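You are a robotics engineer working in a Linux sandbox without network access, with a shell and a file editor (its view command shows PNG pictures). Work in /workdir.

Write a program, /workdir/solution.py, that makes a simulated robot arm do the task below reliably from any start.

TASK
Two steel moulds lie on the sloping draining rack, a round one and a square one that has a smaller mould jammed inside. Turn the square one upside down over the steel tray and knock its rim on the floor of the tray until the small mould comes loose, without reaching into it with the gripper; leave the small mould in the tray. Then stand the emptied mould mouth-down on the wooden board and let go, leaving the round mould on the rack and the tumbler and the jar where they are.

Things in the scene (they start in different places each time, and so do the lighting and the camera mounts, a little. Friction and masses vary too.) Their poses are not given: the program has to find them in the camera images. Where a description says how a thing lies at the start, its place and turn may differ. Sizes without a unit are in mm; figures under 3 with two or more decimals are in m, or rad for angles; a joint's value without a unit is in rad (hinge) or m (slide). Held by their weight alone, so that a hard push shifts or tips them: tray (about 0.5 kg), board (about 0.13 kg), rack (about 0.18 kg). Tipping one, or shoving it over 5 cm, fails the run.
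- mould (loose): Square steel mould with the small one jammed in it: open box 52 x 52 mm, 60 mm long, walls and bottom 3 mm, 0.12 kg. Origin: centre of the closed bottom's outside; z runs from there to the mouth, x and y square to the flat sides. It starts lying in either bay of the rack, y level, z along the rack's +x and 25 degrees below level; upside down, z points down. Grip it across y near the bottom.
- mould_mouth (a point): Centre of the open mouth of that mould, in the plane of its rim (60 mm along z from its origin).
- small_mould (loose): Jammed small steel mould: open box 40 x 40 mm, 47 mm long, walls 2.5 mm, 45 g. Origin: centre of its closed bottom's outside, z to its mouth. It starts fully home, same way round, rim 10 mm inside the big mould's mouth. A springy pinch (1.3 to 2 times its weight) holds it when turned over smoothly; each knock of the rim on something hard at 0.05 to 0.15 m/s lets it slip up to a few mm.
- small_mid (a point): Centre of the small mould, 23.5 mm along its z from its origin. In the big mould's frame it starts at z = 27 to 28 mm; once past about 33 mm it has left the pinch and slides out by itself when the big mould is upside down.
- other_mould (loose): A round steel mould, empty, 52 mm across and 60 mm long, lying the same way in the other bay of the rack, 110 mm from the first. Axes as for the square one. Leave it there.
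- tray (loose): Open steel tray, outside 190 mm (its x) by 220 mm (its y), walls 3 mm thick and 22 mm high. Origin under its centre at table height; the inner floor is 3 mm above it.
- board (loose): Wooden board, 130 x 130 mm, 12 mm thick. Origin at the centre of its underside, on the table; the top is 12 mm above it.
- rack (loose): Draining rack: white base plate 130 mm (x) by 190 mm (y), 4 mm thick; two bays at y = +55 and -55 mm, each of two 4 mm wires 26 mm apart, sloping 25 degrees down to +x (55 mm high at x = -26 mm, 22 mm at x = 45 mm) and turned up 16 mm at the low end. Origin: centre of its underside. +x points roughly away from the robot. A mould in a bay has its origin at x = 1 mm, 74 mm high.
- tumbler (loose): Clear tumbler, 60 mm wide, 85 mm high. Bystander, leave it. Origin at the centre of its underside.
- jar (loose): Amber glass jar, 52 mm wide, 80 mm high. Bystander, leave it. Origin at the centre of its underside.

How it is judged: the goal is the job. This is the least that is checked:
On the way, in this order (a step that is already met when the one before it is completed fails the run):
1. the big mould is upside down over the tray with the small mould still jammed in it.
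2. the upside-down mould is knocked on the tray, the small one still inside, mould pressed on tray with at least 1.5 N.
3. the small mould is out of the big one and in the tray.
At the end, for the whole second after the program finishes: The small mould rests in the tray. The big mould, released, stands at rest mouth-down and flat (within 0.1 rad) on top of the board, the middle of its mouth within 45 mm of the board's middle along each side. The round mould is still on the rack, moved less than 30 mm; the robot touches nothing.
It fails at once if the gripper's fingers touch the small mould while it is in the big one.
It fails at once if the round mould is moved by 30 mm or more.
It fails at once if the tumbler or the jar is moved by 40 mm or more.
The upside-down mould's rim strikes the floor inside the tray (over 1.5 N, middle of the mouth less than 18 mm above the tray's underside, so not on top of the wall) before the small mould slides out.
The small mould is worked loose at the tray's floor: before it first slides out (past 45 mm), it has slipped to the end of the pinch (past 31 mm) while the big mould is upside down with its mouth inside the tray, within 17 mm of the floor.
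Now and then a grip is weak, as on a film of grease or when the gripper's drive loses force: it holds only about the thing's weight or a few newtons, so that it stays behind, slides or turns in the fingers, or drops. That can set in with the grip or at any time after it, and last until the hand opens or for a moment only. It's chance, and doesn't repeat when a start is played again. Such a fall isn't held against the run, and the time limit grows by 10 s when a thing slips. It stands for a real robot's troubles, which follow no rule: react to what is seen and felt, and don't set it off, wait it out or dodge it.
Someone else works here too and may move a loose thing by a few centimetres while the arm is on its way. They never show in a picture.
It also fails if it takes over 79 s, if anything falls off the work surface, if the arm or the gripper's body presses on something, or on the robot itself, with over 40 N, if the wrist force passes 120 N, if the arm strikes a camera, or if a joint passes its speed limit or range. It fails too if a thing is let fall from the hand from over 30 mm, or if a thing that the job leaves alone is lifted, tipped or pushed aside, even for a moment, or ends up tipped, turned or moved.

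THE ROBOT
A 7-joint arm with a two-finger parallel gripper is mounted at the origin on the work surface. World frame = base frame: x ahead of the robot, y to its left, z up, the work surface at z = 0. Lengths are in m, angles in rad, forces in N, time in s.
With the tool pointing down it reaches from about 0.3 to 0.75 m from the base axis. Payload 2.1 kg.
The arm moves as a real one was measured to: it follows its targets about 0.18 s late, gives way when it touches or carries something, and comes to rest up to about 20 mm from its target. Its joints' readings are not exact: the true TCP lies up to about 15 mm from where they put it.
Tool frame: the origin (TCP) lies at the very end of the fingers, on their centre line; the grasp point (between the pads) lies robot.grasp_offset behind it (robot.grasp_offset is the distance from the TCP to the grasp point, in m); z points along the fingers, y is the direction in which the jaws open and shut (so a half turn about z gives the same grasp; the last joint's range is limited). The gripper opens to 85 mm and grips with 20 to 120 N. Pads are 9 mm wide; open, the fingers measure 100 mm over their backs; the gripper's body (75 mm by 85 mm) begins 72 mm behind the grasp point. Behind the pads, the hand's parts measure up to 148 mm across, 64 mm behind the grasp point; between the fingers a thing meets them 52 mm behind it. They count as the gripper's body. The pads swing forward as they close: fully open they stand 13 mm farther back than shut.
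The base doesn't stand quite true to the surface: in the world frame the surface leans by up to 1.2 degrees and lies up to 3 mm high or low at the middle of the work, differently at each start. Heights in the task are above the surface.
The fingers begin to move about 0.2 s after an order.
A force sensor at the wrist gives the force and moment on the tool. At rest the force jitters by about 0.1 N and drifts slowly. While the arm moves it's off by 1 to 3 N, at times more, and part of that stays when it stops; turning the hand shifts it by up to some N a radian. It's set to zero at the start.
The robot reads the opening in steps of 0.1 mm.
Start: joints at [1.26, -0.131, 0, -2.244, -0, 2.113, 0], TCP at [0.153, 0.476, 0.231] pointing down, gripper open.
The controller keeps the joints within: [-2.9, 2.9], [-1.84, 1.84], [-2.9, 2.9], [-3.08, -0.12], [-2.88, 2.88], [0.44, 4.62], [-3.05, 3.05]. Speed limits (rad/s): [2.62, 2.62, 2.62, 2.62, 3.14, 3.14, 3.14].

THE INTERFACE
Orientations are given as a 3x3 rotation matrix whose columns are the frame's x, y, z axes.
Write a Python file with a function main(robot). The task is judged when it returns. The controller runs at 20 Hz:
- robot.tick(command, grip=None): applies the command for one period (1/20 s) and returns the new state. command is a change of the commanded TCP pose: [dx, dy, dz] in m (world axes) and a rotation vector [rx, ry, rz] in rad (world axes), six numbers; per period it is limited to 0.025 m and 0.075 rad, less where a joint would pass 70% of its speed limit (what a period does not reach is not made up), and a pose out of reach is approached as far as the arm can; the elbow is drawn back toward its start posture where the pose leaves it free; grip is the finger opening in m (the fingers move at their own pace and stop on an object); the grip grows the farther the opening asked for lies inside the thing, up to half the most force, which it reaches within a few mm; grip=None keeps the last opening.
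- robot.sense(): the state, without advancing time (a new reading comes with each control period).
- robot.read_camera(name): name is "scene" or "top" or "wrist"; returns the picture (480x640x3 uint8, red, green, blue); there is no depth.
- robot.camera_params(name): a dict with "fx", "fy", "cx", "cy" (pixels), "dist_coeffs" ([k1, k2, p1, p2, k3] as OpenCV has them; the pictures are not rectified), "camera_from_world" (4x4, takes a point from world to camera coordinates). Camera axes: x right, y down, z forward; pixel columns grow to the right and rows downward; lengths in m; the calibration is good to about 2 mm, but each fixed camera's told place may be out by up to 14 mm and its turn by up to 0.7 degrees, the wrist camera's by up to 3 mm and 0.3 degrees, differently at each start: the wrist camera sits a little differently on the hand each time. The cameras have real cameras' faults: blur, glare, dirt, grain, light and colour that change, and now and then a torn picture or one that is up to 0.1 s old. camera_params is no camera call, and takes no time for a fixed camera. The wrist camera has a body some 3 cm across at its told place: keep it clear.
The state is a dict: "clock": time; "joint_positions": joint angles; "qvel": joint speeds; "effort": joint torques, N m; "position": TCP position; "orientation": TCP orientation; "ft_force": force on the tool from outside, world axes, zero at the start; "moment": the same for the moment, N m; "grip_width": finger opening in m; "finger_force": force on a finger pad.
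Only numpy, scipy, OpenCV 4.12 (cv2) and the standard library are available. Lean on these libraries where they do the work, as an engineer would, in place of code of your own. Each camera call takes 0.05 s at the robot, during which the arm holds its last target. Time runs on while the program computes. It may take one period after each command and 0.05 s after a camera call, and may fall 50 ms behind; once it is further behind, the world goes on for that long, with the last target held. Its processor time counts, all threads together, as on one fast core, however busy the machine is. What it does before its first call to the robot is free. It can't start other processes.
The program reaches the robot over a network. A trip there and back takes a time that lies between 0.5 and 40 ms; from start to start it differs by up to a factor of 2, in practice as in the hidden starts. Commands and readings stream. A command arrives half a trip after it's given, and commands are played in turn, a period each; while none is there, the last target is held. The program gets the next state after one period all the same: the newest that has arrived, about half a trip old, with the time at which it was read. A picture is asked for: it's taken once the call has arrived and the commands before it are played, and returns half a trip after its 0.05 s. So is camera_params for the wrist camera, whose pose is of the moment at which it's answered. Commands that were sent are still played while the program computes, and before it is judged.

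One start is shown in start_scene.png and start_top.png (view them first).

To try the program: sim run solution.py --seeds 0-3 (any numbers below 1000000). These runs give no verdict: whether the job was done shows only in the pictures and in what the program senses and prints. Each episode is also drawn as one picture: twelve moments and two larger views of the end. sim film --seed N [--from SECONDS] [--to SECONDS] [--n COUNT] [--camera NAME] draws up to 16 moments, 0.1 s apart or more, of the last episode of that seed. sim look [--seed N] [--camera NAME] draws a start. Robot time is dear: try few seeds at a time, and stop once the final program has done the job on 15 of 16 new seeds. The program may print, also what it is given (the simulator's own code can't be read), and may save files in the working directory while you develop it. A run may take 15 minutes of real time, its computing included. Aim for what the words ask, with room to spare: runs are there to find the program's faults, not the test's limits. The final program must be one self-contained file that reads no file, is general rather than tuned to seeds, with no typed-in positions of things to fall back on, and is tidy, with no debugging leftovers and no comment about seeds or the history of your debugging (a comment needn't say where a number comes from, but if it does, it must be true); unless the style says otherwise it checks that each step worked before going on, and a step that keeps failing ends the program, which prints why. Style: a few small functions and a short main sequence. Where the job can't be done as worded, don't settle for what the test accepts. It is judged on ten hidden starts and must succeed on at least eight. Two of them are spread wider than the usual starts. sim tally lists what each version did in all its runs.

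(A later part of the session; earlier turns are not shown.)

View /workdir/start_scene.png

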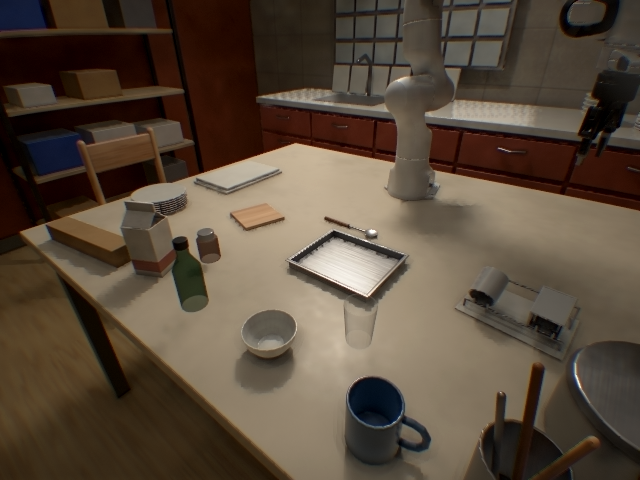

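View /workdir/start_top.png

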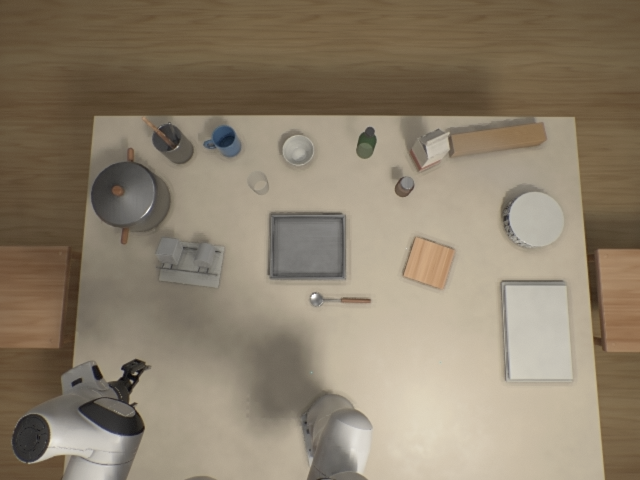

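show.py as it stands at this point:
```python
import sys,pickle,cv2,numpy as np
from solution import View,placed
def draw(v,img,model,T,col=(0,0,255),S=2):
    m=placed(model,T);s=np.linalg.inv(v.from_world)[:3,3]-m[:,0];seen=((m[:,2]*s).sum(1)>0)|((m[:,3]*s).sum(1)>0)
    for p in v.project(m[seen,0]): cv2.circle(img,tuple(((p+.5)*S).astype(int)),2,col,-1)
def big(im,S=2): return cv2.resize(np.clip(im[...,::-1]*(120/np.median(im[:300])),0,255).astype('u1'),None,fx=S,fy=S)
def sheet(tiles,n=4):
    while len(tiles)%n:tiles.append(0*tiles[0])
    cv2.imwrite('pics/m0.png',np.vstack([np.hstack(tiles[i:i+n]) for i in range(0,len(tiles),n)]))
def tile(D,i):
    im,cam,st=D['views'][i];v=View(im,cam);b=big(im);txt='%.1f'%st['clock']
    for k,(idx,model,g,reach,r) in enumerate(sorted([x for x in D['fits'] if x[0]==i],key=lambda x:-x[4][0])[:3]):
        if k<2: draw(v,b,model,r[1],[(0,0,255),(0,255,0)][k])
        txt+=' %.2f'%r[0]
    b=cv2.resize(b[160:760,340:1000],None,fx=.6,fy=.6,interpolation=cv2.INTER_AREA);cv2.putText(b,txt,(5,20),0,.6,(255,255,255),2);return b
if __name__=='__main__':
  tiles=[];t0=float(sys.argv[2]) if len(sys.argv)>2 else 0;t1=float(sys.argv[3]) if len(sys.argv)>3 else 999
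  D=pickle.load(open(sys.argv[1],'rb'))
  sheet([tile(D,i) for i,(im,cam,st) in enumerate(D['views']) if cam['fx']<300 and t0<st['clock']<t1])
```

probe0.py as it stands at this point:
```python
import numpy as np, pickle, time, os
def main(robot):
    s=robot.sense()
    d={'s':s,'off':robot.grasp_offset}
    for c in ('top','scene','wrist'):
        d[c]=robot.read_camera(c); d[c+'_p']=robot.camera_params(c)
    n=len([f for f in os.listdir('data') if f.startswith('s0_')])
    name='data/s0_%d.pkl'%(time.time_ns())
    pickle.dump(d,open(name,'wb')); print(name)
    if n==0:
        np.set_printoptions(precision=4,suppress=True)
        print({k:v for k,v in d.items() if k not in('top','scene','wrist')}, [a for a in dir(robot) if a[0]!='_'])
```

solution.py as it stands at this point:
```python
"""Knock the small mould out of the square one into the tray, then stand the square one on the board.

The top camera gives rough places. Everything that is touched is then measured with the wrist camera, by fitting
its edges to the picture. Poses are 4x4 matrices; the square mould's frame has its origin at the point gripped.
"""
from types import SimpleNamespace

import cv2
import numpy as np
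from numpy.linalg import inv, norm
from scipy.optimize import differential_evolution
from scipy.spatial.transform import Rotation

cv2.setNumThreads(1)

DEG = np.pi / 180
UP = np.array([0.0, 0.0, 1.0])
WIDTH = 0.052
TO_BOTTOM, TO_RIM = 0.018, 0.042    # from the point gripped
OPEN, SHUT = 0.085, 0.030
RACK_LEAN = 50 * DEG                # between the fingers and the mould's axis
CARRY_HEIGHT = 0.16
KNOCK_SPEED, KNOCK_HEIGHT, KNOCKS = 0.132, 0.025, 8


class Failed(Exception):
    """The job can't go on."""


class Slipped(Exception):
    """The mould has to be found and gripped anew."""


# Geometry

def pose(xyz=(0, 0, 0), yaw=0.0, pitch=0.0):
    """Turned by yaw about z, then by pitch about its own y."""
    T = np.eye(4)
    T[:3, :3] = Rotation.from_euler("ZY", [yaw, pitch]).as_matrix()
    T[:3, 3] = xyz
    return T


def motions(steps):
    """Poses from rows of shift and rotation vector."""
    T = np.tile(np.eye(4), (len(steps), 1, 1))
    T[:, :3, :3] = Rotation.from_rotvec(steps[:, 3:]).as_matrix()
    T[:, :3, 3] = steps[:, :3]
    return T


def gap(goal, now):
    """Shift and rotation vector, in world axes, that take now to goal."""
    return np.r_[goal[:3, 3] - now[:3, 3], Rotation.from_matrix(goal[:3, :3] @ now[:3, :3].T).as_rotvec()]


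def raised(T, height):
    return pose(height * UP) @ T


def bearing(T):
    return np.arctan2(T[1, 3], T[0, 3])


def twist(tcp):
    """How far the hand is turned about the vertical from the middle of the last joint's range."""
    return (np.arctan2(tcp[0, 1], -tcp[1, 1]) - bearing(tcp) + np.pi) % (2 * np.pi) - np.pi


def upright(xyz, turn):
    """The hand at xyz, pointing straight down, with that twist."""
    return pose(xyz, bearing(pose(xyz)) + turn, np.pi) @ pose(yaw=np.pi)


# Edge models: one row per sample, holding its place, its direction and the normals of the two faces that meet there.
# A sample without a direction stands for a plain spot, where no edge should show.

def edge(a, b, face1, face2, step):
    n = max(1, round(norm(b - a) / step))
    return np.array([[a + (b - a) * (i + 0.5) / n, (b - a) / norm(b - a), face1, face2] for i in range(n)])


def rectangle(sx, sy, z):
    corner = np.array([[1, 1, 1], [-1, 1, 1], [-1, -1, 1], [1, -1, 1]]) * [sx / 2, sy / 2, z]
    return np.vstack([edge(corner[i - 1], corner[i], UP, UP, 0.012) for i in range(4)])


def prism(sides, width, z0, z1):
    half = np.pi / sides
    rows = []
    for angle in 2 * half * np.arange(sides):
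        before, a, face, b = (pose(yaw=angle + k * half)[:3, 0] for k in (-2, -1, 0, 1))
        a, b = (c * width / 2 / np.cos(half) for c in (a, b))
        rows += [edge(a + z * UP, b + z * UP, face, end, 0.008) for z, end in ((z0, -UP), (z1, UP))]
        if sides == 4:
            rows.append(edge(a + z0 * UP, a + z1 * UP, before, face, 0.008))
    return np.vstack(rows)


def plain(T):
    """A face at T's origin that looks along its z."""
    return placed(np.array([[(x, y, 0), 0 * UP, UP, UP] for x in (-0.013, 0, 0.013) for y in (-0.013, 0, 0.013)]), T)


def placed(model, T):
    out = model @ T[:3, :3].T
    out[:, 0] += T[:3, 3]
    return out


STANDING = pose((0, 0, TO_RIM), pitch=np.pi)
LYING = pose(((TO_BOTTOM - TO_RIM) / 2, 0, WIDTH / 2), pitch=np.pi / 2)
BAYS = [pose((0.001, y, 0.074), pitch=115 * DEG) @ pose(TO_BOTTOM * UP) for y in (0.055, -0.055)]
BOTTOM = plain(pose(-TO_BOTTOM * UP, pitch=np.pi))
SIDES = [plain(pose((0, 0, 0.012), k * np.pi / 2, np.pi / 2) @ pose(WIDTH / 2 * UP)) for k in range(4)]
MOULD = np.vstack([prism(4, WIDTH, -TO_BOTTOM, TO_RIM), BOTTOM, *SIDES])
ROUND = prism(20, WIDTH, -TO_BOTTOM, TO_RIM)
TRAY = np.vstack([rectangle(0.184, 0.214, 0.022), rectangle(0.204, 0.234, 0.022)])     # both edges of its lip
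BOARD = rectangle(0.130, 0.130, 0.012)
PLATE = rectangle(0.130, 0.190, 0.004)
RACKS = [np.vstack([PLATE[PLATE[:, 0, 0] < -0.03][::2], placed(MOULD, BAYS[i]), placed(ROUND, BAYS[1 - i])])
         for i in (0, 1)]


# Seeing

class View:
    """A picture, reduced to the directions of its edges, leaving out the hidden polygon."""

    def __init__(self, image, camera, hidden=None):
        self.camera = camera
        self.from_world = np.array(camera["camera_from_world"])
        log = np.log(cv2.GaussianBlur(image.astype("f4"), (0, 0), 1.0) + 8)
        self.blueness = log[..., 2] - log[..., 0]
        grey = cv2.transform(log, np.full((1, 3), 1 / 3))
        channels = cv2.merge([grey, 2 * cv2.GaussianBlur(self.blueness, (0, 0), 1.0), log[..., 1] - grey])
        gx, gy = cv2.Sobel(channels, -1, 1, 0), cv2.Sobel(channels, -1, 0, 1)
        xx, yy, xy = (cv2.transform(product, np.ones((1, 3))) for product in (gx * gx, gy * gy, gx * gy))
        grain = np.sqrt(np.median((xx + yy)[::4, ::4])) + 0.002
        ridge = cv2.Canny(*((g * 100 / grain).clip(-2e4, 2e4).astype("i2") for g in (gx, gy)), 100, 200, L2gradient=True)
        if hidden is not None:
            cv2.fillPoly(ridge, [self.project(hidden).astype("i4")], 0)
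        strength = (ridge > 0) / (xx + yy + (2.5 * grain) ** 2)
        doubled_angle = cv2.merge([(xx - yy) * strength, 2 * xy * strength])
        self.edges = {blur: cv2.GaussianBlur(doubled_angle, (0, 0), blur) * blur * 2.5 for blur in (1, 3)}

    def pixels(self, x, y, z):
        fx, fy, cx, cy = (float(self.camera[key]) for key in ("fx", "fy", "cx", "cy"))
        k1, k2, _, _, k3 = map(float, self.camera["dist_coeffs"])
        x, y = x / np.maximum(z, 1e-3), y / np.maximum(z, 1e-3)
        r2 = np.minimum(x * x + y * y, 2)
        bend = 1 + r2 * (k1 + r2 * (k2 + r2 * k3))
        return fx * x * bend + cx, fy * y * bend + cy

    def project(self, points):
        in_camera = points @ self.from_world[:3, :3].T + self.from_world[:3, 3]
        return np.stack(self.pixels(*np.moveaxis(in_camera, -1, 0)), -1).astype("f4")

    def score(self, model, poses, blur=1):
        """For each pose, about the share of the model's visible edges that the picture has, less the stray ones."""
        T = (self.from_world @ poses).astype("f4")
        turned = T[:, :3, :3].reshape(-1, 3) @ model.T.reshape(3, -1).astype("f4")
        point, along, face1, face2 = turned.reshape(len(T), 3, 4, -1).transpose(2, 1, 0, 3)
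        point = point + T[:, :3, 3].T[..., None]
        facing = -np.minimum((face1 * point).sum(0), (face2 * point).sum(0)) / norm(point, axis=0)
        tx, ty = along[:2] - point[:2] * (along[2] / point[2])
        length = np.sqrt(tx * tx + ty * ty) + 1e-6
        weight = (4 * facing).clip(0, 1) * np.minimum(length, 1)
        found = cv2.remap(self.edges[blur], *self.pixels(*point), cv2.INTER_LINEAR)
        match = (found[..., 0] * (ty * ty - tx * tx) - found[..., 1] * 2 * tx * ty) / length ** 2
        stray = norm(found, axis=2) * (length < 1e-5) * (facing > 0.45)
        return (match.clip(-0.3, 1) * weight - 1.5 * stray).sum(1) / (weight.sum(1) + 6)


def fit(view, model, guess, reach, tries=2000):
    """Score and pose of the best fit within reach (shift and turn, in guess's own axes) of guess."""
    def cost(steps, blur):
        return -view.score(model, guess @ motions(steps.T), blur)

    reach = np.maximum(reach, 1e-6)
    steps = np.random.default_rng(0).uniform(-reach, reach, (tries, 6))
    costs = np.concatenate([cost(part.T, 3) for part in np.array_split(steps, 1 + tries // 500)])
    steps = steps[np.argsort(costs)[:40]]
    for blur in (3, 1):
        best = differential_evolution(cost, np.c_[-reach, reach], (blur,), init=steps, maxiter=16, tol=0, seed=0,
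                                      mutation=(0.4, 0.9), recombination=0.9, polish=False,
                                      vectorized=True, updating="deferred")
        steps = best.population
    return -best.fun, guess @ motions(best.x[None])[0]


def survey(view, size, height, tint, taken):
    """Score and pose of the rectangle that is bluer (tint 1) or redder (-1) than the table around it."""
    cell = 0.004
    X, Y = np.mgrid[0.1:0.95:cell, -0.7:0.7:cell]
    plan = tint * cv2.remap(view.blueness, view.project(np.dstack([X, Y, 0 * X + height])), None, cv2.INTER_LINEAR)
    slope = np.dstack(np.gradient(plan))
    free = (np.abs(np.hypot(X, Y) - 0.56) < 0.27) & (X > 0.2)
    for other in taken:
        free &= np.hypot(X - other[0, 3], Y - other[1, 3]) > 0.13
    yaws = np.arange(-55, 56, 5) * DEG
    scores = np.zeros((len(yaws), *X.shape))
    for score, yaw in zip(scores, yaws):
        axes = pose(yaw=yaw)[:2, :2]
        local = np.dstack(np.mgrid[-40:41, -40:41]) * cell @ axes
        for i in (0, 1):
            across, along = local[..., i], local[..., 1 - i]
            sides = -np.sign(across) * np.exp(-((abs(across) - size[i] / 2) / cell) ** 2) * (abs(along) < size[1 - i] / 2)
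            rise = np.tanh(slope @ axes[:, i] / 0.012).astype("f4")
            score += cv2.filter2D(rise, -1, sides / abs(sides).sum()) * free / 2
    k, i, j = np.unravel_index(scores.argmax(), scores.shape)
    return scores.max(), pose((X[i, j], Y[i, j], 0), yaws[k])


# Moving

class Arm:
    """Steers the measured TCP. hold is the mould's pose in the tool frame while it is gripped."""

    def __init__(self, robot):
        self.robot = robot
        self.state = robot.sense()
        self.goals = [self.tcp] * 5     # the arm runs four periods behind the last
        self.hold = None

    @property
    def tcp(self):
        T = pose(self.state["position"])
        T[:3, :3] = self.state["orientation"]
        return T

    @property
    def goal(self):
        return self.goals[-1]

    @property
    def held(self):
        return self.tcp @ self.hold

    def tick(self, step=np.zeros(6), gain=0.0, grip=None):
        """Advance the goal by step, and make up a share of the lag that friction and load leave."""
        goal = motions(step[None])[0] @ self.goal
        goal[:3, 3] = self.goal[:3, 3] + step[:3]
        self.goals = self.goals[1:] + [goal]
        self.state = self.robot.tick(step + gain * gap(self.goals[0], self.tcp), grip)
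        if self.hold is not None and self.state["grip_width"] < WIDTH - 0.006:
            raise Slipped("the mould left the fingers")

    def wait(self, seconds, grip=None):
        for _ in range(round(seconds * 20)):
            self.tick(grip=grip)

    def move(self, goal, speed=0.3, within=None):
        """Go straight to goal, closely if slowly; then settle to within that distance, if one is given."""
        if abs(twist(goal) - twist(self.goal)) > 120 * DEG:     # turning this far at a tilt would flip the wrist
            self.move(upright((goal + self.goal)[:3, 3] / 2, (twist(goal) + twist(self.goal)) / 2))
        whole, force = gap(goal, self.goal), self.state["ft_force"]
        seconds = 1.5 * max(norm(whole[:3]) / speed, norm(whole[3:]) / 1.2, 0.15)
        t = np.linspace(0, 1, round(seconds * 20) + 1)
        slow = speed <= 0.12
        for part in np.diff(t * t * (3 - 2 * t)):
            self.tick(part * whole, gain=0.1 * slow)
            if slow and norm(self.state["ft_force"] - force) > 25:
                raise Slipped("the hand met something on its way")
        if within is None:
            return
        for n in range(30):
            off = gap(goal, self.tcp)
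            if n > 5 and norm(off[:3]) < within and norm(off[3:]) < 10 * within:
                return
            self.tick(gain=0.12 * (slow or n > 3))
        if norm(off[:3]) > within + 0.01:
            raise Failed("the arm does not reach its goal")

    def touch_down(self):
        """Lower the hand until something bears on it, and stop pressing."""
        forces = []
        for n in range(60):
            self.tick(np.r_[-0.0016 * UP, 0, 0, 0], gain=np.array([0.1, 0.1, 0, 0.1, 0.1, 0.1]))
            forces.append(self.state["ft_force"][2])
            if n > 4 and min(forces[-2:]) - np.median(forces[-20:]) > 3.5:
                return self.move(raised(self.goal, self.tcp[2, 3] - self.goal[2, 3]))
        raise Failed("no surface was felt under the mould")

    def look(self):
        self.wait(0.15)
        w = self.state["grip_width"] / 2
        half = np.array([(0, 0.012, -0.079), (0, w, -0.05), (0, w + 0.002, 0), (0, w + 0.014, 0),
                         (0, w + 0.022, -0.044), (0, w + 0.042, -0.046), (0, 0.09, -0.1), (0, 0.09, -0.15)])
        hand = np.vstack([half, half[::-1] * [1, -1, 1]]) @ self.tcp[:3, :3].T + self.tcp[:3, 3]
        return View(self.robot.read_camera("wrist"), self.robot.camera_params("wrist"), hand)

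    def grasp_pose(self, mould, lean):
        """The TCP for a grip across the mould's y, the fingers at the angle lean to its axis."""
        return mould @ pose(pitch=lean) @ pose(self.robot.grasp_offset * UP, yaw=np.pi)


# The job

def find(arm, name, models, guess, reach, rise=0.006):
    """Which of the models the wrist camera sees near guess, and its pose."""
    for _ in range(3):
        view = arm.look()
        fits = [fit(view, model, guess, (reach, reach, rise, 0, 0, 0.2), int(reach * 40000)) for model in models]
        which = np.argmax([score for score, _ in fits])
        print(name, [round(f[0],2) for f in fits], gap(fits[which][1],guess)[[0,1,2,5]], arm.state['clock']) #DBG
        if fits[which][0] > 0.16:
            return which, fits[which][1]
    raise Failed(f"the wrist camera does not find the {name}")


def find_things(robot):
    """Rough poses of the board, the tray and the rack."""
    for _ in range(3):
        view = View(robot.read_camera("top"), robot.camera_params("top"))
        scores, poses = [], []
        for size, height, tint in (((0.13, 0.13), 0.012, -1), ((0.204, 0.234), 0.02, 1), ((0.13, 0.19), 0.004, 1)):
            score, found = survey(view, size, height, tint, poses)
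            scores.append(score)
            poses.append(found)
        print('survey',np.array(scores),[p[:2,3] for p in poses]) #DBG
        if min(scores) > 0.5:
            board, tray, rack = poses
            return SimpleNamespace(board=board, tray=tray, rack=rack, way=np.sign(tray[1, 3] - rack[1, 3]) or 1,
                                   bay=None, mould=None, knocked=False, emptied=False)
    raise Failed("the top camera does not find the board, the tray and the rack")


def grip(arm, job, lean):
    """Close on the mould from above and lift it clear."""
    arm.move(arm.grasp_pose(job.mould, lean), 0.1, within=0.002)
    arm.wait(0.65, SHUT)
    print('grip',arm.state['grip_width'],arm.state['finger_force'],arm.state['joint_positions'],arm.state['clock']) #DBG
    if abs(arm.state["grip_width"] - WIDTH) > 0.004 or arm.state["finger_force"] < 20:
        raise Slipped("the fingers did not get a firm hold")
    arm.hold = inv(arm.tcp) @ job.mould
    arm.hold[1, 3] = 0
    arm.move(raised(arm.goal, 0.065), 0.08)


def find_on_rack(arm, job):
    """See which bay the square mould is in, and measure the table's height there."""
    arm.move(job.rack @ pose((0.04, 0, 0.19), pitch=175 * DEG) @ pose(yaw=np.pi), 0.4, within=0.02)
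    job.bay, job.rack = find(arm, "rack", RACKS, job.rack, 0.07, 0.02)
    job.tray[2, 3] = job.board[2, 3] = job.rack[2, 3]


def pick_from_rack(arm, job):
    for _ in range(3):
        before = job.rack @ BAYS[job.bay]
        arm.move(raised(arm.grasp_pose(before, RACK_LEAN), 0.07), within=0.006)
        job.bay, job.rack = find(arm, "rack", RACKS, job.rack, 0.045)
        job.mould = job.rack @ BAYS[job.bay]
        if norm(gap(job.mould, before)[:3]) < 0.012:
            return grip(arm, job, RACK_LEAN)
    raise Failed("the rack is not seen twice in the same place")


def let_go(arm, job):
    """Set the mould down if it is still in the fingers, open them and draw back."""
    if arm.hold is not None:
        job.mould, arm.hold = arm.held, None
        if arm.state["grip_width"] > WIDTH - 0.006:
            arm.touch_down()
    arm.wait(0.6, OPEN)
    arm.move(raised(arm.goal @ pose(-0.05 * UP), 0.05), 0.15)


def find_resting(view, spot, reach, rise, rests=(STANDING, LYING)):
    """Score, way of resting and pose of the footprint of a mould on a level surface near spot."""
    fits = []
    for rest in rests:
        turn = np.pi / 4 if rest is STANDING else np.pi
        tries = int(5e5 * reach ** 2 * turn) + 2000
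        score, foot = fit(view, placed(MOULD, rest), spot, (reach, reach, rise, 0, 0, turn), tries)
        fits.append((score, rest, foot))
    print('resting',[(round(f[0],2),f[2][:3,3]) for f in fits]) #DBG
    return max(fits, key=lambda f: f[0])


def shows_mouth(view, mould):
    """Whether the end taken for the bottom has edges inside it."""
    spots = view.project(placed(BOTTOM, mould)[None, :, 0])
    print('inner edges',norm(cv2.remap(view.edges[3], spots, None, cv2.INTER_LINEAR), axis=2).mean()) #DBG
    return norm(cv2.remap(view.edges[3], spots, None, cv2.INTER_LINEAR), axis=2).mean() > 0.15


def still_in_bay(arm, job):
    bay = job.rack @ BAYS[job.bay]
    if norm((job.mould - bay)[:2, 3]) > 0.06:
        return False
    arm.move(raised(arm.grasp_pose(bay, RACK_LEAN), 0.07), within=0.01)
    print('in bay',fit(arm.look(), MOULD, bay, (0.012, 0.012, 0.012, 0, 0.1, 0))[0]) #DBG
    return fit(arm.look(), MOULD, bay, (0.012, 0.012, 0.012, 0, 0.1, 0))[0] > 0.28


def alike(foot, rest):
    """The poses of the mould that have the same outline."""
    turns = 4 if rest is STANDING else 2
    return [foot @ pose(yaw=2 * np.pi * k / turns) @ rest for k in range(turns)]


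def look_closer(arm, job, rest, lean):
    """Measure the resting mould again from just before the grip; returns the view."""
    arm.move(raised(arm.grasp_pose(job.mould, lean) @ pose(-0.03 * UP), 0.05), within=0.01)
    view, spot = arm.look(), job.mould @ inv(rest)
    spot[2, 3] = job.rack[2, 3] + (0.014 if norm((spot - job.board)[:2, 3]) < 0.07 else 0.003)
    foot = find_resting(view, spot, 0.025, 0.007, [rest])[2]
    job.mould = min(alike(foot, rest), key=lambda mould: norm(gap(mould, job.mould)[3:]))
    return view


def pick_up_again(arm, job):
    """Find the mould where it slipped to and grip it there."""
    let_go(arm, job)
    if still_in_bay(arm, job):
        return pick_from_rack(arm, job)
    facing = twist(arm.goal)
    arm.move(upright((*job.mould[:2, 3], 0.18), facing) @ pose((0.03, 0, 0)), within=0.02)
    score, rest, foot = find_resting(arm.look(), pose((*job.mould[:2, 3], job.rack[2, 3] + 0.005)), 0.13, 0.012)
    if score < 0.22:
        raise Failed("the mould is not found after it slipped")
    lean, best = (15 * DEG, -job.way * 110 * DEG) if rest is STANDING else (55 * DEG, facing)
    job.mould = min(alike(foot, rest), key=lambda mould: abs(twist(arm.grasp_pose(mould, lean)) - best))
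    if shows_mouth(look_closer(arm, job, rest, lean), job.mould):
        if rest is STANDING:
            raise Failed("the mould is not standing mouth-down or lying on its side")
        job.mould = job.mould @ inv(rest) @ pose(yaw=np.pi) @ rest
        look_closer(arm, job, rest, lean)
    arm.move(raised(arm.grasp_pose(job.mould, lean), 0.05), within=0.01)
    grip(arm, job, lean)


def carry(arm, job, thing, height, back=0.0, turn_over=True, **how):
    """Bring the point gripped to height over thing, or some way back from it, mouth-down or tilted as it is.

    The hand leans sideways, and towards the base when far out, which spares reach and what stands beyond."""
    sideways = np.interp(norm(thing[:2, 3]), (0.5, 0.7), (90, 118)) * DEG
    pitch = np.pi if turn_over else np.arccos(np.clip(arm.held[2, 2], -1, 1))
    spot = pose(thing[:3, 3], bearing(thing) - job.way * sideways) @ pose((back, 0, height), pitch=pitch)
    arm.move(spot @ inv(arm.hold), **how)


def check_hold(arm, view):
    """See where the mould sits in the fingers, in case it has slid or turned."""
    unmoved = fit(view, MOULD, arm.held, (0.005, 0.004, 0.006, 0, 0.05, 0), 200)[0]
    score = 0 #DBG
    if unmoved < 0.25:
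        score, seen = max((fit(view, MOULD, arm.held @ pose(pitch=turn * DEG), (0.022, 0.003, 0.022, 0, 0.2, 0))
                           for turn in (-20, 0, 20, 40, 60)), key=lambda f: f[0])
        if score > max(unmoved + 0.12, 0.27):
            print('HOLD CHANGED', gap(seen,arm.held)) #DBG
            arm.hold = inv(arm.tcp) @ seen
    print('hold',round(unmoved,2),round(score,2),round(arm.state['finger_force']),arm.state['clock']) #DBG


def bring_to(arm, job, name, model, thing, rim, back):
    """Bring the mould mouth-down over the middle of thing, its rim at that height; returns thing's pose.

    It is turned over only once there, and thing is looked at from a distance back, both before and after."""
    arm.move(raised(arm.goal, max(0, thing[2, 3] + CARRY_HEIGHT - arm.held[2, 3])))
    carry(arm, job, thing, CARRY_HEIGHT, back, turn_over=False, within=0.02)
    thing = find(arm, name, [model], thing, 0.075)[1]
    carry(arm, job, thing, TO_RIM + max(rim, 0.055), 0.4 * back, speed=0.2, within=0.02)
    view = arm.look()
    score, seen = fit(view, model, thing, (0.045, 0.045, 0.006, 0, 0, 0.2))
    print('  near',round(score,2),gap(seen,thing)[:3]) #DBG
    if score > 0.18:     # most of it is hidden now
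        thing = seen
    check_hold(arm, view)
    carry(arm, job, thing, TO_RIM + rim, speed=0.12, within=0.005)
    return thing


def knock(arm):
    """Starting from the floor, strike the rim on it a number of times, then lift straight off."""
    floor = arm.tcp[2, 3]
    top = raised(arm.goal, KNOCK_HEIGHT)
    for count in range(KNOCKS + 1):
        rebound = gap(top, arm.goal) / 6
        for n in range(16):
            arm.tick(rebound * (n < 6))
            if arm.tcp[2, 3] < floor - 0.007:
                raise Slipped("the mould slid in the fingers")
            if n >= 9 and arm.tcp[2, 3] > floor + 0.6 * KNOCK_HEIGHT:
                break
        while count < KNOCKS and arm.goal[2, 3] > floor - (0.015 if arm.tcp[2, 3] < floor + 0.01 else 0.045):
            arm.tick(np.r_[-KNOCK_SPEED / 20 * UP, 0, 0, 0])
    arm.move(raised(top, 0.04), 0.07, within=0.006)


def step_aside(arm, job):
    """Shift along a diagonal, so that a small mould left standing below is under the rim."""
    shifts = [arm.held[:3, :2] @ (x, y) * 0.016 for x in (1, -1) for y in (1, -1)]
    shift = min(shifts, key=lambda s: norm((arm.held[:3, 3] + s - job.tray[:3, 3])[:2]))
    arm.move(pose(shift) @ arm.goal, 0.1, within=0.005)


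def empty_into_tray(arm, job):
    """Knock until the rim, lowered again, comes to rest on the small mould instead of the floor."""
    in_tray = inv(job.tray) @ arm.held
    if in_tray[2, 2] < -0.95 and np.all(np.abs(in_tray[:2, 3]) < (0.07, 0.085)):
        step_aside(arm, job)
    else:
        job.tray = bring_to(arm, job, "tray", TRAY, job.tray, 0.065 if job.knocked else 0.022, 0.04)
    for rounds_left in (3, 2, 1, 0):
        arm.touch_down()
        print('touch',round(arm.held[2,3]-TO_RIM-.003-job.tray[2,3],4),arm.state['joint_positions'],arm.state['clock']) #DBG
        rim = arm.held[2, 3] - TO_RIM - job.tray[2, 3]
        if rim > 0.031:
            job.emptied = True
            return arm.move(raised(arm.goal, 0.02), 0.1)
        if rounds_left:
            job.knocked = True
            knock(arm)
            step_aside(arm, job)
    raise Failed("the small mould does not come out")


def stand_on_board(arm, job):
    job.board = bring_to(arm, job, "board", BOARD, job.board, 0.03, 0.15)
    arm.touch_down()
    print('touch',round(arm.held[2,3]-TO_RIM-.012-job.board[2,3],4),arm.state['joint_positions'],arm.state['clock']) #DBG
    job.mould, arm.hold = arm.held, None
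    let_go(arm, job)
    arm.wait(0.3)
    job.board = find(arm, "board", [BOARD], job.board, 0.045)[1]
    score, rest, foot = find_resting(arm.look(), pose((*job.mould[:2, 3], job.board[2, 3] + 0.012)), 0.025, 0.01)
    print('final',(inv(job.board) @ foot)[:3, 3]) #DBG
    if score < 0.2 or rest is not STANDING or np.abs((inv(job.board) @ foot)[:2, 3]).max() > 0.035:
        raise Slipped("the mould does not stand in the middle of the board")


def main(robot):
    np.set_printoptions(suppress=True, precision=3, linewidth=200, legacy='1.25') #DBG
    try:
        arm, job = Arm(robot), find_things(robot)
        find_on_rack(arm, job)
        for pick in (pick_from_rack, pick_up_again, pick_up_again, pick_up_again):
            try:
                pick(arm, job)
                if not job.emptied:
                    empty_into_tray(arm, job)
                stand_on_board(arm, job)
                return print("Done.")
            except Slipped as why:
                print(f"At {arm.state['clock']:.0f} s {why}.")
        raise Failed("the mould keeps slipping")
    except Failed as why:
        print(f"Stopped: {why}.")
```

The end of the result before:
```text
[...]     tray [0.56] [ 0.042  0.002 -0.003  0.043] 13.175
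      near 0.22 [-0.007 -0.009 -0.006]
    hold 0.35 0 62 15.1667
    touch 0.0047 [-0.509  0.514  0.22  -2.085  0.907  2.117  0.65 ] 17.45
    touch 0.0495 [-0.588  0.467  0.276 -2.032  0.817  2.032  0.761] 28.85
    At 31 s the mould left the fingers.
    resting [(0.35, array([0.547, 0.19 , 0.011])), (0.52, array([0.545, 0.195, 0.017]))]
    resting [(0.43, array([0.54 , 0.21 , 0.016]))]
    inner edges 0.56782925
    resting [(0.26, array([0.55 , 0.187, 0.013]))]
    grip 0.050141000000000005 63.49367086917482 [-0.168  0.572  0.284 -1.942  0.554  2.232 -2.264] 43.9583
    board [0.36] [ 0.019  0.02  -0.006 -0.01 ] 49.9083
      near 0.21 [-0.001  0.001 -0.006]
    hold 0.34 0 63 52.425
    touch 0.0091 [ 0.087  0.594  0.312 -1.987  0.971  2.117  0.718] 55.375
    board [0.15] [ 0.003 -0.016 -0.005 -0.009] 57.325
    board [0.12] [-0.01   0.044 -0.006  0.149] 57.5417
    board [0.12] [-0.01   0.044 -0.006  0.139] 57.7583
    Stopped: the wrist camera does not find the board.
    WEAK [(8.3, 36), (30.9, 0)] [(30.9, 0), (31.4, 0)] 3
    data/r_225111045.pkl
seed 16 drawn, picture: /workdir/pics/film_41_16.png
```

```bash
cd /workdir; python3 show.py data/r_225111045.pkl 31 60; python3 - <<'E'
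import pickle,glob,numpy as np
for f in sorted(glob.glob('data/r_*')):
    T=pickle.load(open(f,'rb'))['ticks'];v=np.array([abs(s['qvel'])/[2.62,2.62,2.62,2.62,3.14,3.14,3.14] for c,g,s in T]);t=np.array([s['clock'] for c,g,s in T])
    print([(round(float(t[i]),1),int(v[i].argmax())+1) for i in range(0,len(t),2) if v[i].max()>.55])
E
```

View /workdir/pics/m0.png

```text
[(11.0, 7), (11.1, 7), (11.2, 7), (11.3, 7)]
[(8.8, 7), (8.9, 7), (9.0, 7), (9.1, 7), (9.2, 7), (9.3, 7), (9.4, 7)]
[(9.5, 7), (9.6, 7), (9.7, 7), (9.8, 7), (9.9, 7)]
[(10.8, 7), (12.2, 7), (12.3, 7), (37.0, 7), (37.1, 7), (37.2, 7), (37.3, 7), (38.9, 7), (39.0, 7), (46.9, 7), (48.5, 7), (48.6, 7), (48.7, 7), (48.8, 7)]
```

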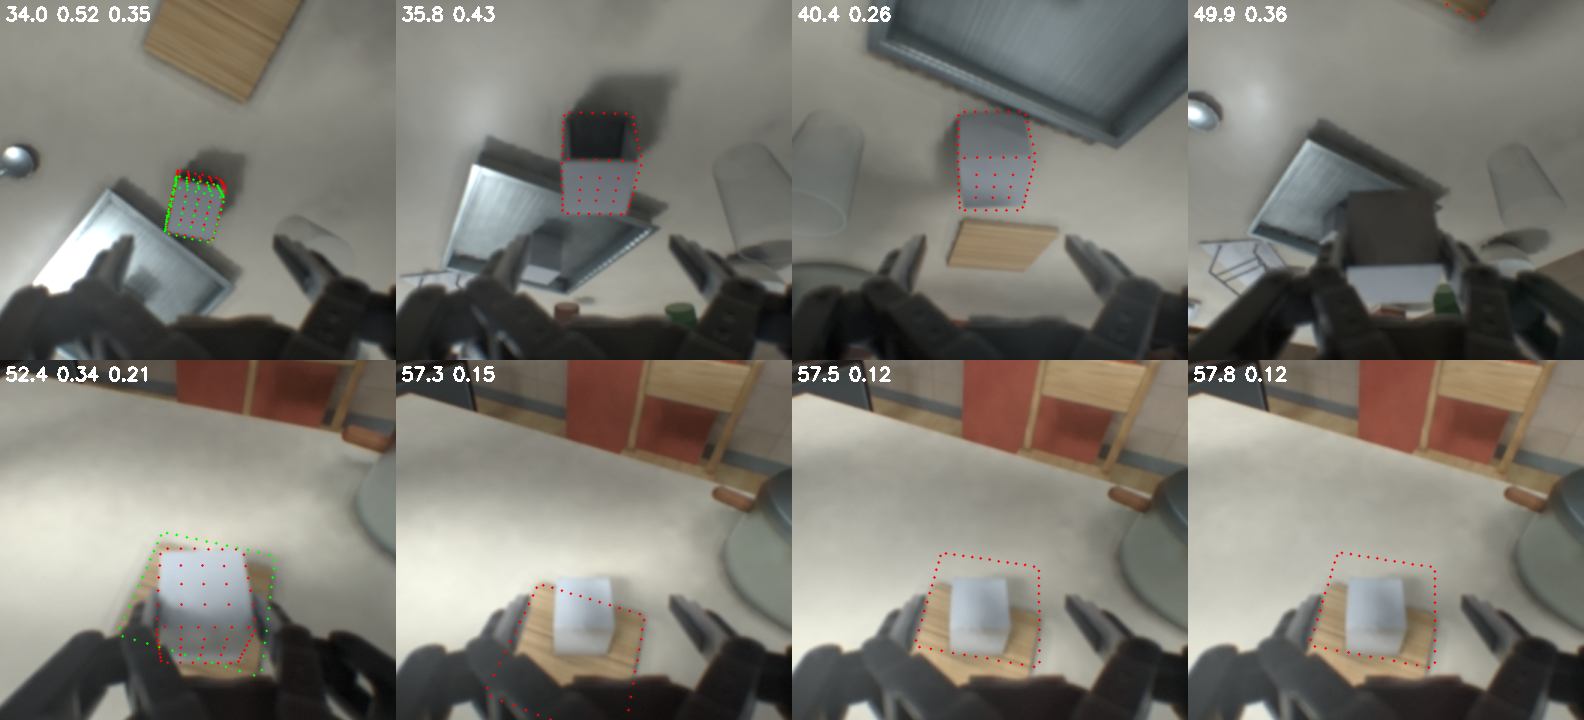

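View /workdir/pics/film_41_16.png

```bash
cd /workdir; python3 - <<'E'
from show import *
import solution as S
D=pickle.load(open('data/r_225111045.pkl','rb'));t=[]
for idx,m,g,reach,r in D['fits']:
    im,cam,st=D['views'][idx]
    if len(m)==len(S.BOARD) and st['clock']<57.4:
        b=big(im);draw(View(im,cam),b,m,r[1]);draw(View(im,cam),b,m,g,(0,255,0));t.append(b[:800,200:1100]);print(st['orientation'].round(2),st['position'],r[1].round(3))
sheet(t,2)
E
```

View /workdir/pics/m0.png

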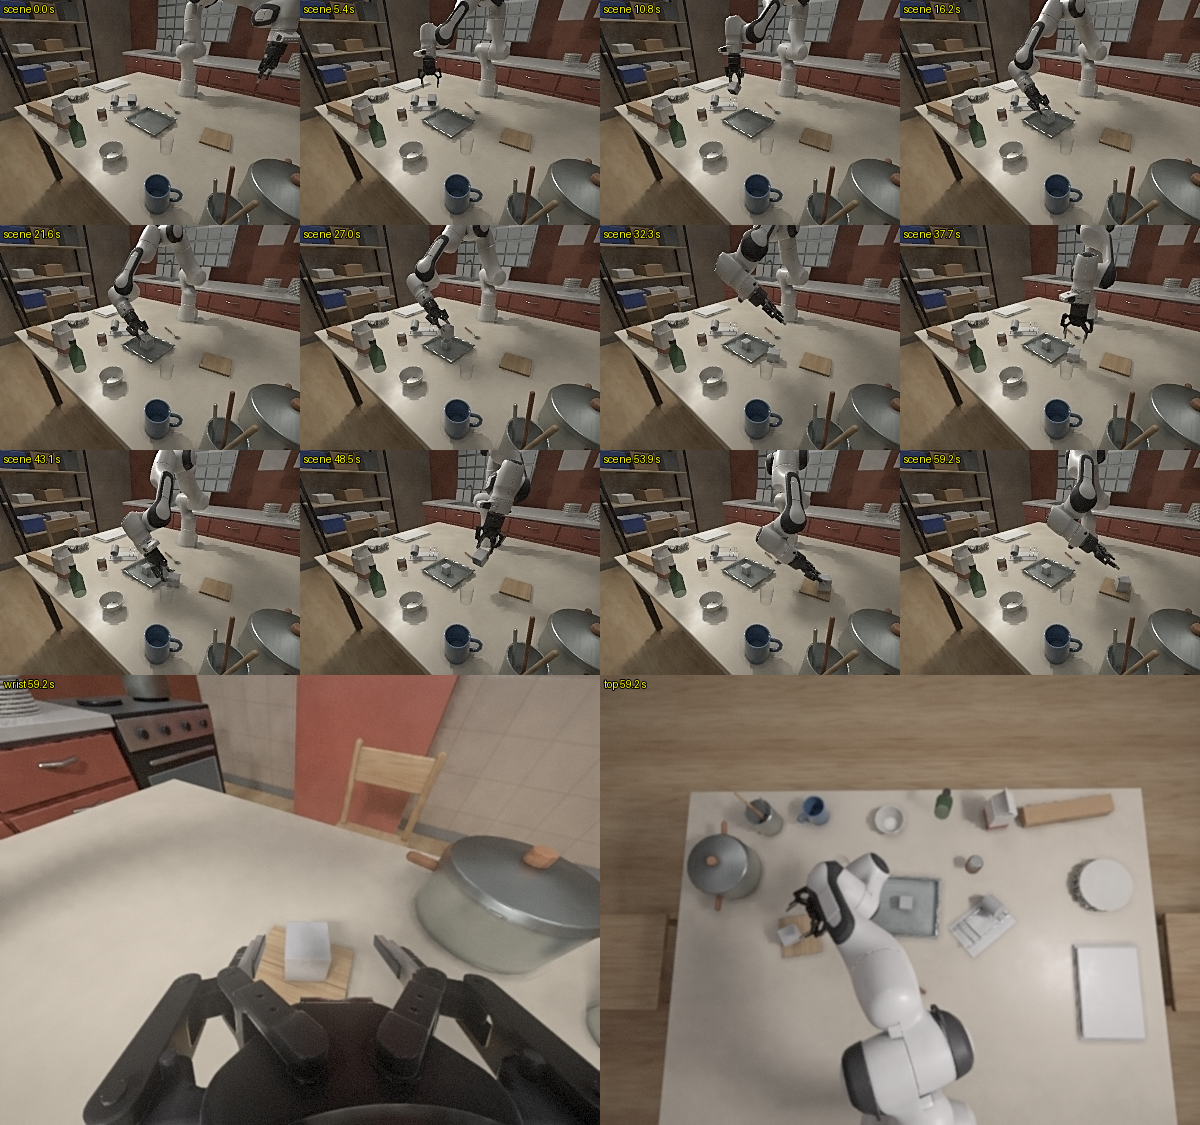

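```text
[[ 0.44 -0.85  0.29]
 [-0.7  -0.52 -0.48]
 [ 0.56  0.01 -0.83]] [0.50235099 0.22783607 0.16567981] [[ 0.986 -0.164 -0.     0.447]
 [ 0.164  0.986 -0.     0.384]
 [ 0.     0.     1.     0.008]
 [ 0.     0.     0.     1.   ]]
[[ 0.26 -0.89 -0.39]
 [-0.55 -0.46  0.7 ]
 [-0.8   0.03 -0.6 ]] [0.46338735 0.33983131 0.0985308 ] [[ 0.982 -0.188 -0.     0.446]
 [ 0.188  0.982 -0.     0.385]
 [ 0.     0.     1.     0.002]
 [ 0.     0.     0.     1.   ]]
[[ 0.3  -0.88 -0.37]
 [-0.48 -0.47  0.74]
 [-0.83 -0.05 -0.56]] [0.4645958  0.36651756 0.13911253] [[ 0.984 -0.179 -0.     0.449]
 [ 0.179  0.984  0.     0.369]
 [ 0.    -0.     1.    -0.003]
 [ 0.     0.     0.     1.   ]]
```

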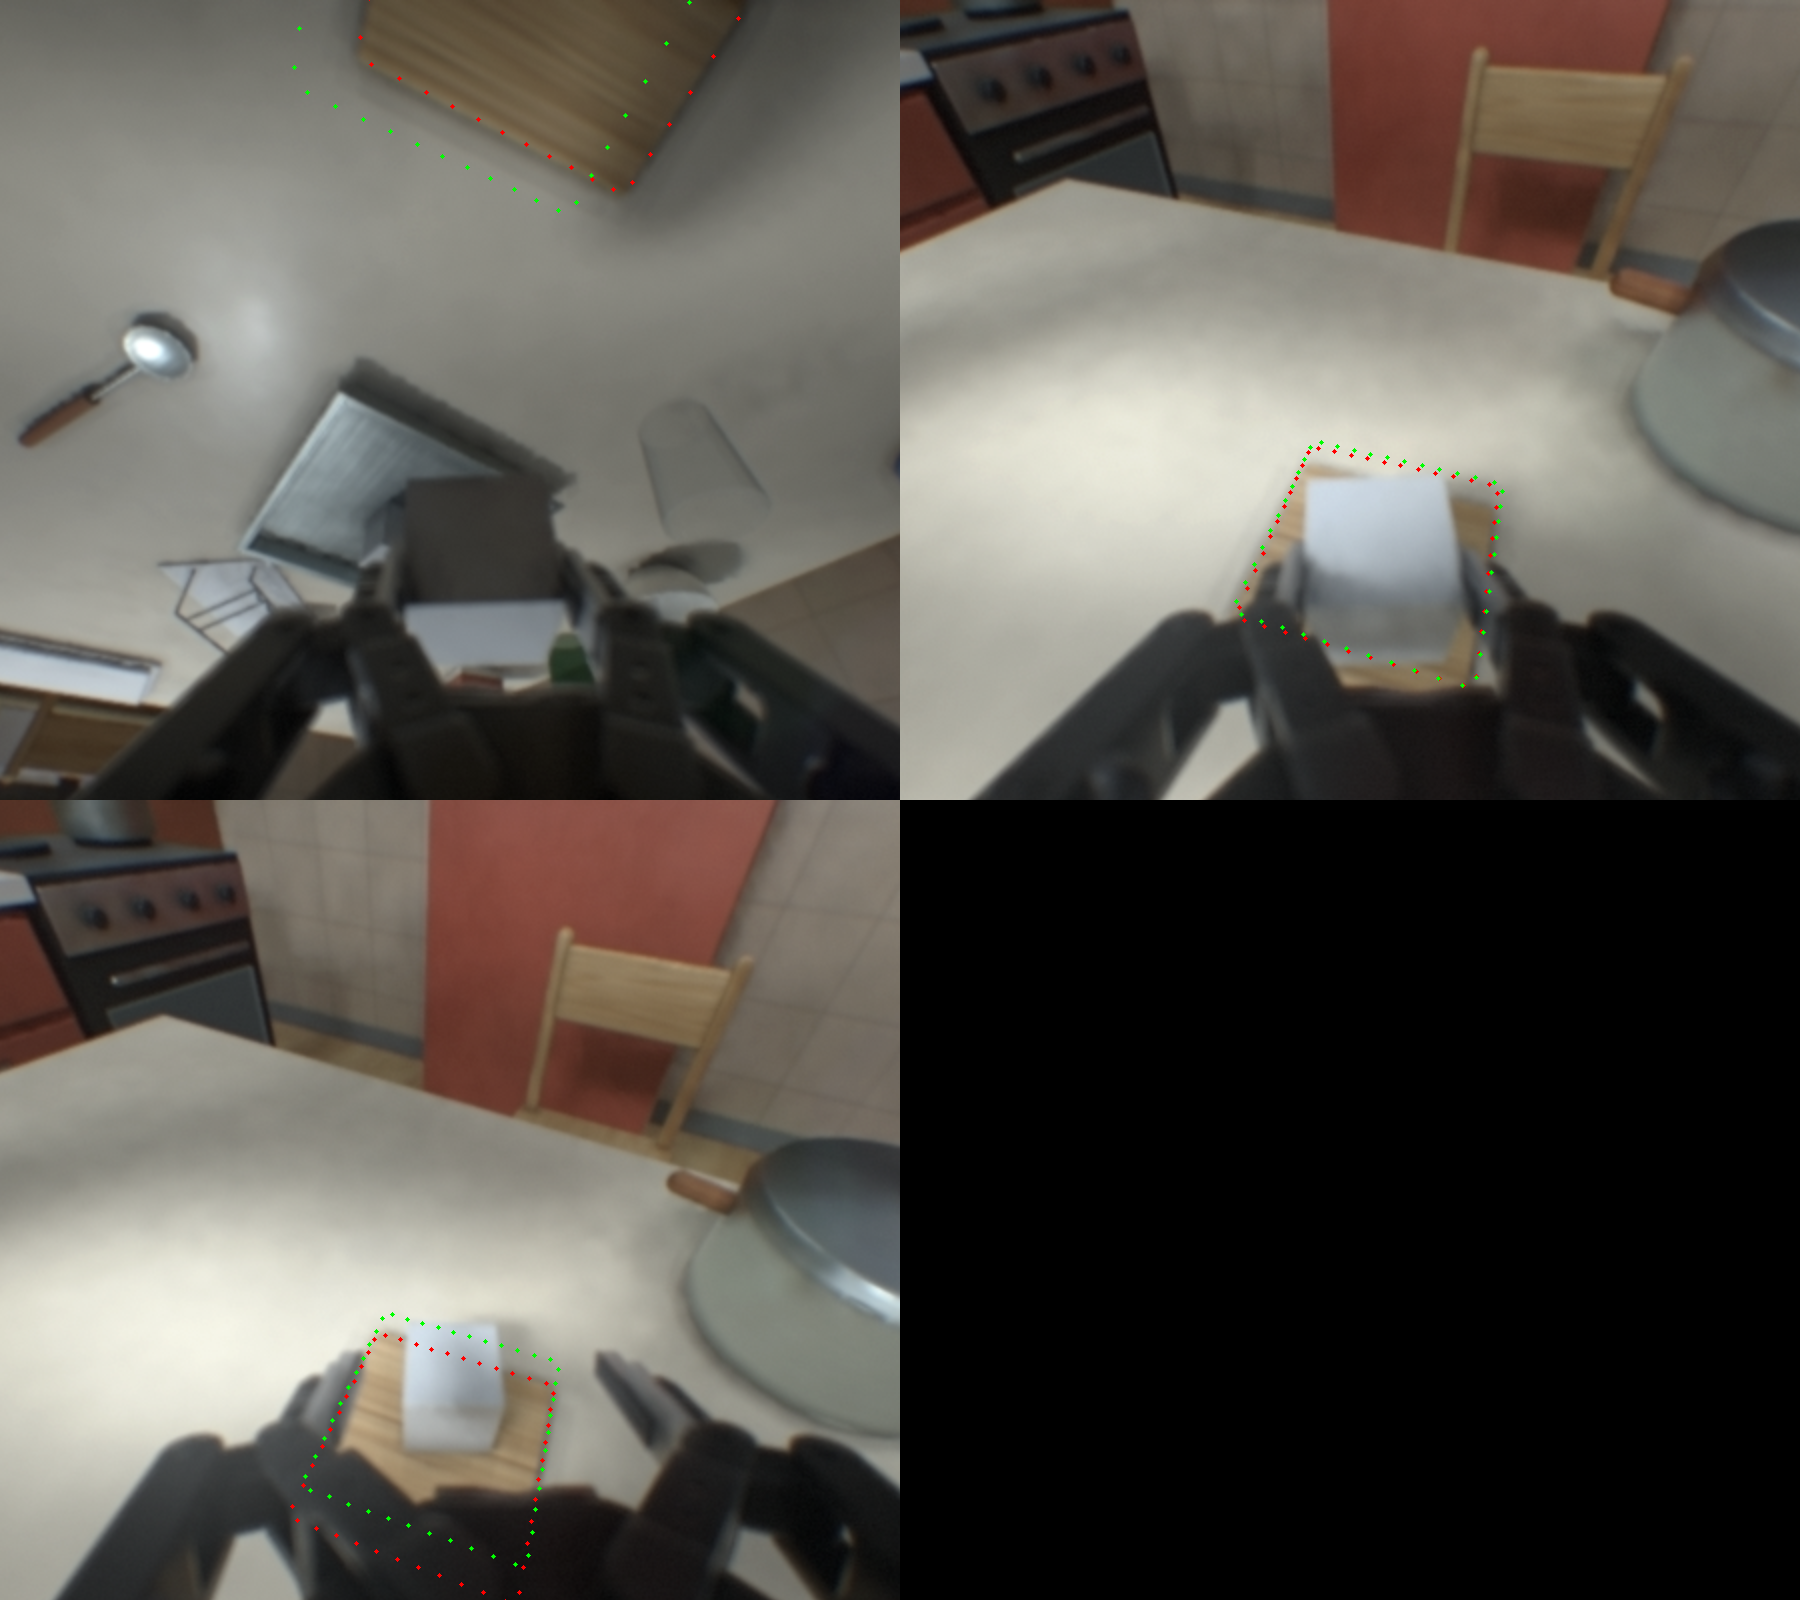

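```bash
cd /workdir; python3 - <<'E'
s=open('solution.py').read()
s=s.replace('''    score, seen = fit(view, model, thing, (0.045, 0.045, 0.006, 0, 0, 0.2))
    print('  near',round(score,2),gap(seen,thing)[:3]) #DBG
    if score > 0.18:     # most of it is hidden now
        thing = seen
''','''    thing = find_again(view, model, thing)
''')
s=s.replace('''def find_things(''','''def find_again(view, model, thing):
    """The pose of a thing that is now mostly hidden; it counts as moved only on clear evidence."""
    stayed = fit(view, model, thing, (0.012, 0.012, 0.006, 0, 0, 0.05), 500)
    moved = fit(view, model, thing, (0.045, 0.045, 0.006, 0, 0, 0.2))
    print('  again',round(stayed[0],2),round(moved[0],2),gap(moved[1],thing)[:3]) #DBG
    return moved[1] if moved[0] > max(stayed[0] + 0.05, 0.2) else stayed[1]


def find_things(''')
s=s.replace('''    job.board = find(arm, "board", [BOARD], job.board, 0.045)[1]
    score, rest, foot = find_resting(arm.look(),''','''    view = arm.look()
    job.board = find_again(view, BOARD, job.board)
    score, rest, foot = find_resting(view,''')
s=s.replace("0.4 * back","back / 2").replace("norm(whole[3:]) / 1.2","norm(whole[3:]) / 1.1").replace("pose(-0.05 * UP), 0.05), 0.15)","pose(-0.08 * UP), 0.035), 0.15)")
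open('solution.py','w').write(s)
E
cat > probe0.py <<'E'
import pickle, time
def main(robot):
    d={'top':robot.read_camera('top'),'top_p':robot.camera_params('top')}
    pickle.dump(d,open('data/s0_%d.pkl'%time.time_ns(),'wb'))
E
sim run probe0.py --seeds 100-147 | tail -1
cat > t11.py <<'E'
import pickle,glob,sys,numpy as np,cv2
src=open('solution.py').read().replace("    return scores.max(), pose((X","    SEC.append(scores.max(0)[np.hypot(X-X[i,j],Y-Y[i,j])>.08].max())\n    return scores.max(), pose((X").replace("print('survey'","(lambda *a:0)('survey'")
SEC=[];exec(src);import re
np.set_printoptions(suppress=True,precision=2,linewidth=200,legacy='1.25')
_s=survey;SC=[]
def survey(*a):
    r=_s(*a);SC.append(r[0]);return r
class R:
    def read_camera(s,n):return d['top']
    def camera_params(s,n):return d['top_p']
rows=[];tiles=[]
for f in sorted(glob.glob('data/s0_*')):
    d=pickle.load(open(f,'rb'));SEC.clear();SC.clear()
    try:j=find_things(R())
    except Failed: print('FAIL',f,SC,SEC);continue
    rows.append([*SC[:3],*SEC[:3]]+[x for T in(j.board,j.tray,j.rack) for x in(*T[:2,3],np.degrees(np.arctan2(T[1,0],T[0,0])))])
    im=d['top'][...,::-1].copy();v=View(d['top'],d['top_p'])
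    for m,T in((BOARD,j.board),(TRAY,j.tray),(PLATE,j.rack)):
        for p in v.project(placed(m,T)[:,0]):im[int(p[1]),int(p[0])]=(0,0,255)
    tiles.append(im[130:350,110:530])
r=np.array(rows);print(r.min(0),r.max(0),sep='\n');o=np.argsort((r[:,:3]-r[:,3:6]).min(1))[:12];print(r[o])
cv2.imwrite('pics/m0.png',np.vstack([np.hstack([tiles[i] for i in o[k:k+4]]) for k in(0,4,8)]))
E
python3 t11.py
```

View /workdir/pics/m0.png

```text
48 run
[  0.97   0.74   0.64   0.34   0.45   0.46   0.36  -0.43 -25.     0.42  -0.15 -10.     0.39  -0.4  -40.  ]
[ 1.    0.99  0.97  0.56  0.68  0.71  0.66  0.4  20.    0.71  0.14 10.    0.66  0.43 35.  ]
[[  1.     0.74   0.89   0.42   0.68   0.71   0.58  -0.23  10.     0.44   0.04  10.     0.47   0.37  -5.  ]
 [  0.99   0.98   0.75   0.34   0.6    0.66   0.53   0.4  -15.     0.45   0.14  10.     0.55  -0.32 -20.  ]
 [  1.     0.98   0.82   0.45   0.58   0.68   0.57   0.26   0.     0.45   0.04  10.     0.4   -0.27   5.  ]
 [  1.     0.95   0.64   0.44   0.5    0.49   0.45  -0.4  -20.     0.69   0.02   5.     0.51   0.38   0.  ]
 [  1.     0.98   0.87   0.48   0.52   0.68   0.6    0.35 -10.     0.66   0.06  -5.     0.44  -0.31 -20.  ]
 [  1.     0.98   0.89   0.43   0.55   0.68   0.58   0.19  10.     0.68  -0.01   0.     0.46  -0.2  -15.  ]
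 [  1.     0.92   0.7    0.53   0.45   0.48   0.49   0.33 -10.     0.6    0.09  -5.     0.62  -0.26  -5.  ]
 [  1.     0.98   0.75   0.47   0.5    0.52   0.61   0.32  20.     0.64  -0.07  10.     0.47  -0.4  -35.  ]
 [  1.     0.97   0.78   0.47   0.5    0.55   0.5   -0.39  15.     0.61  -0.07 -10.     0.41   0.39   5.  ]
 [  1.     0.98   0.85   0.42   0.49   0.61   0.52  -0.4   15.     0.59   0.    10.     0.56   0.32 -30.  ]
 [  0.99   0.98   0.95   0.51   0.49   0.7    0.54  -0.16  20.     0.7    0.06 -10.     0.53   0.32 -25.  ]
 [  1.     0.94   0.89   0.44   0.48   0.64   0.49  -0.24  15.     0.57   0.05   5.     0.4    0.35   5.  ]]
```

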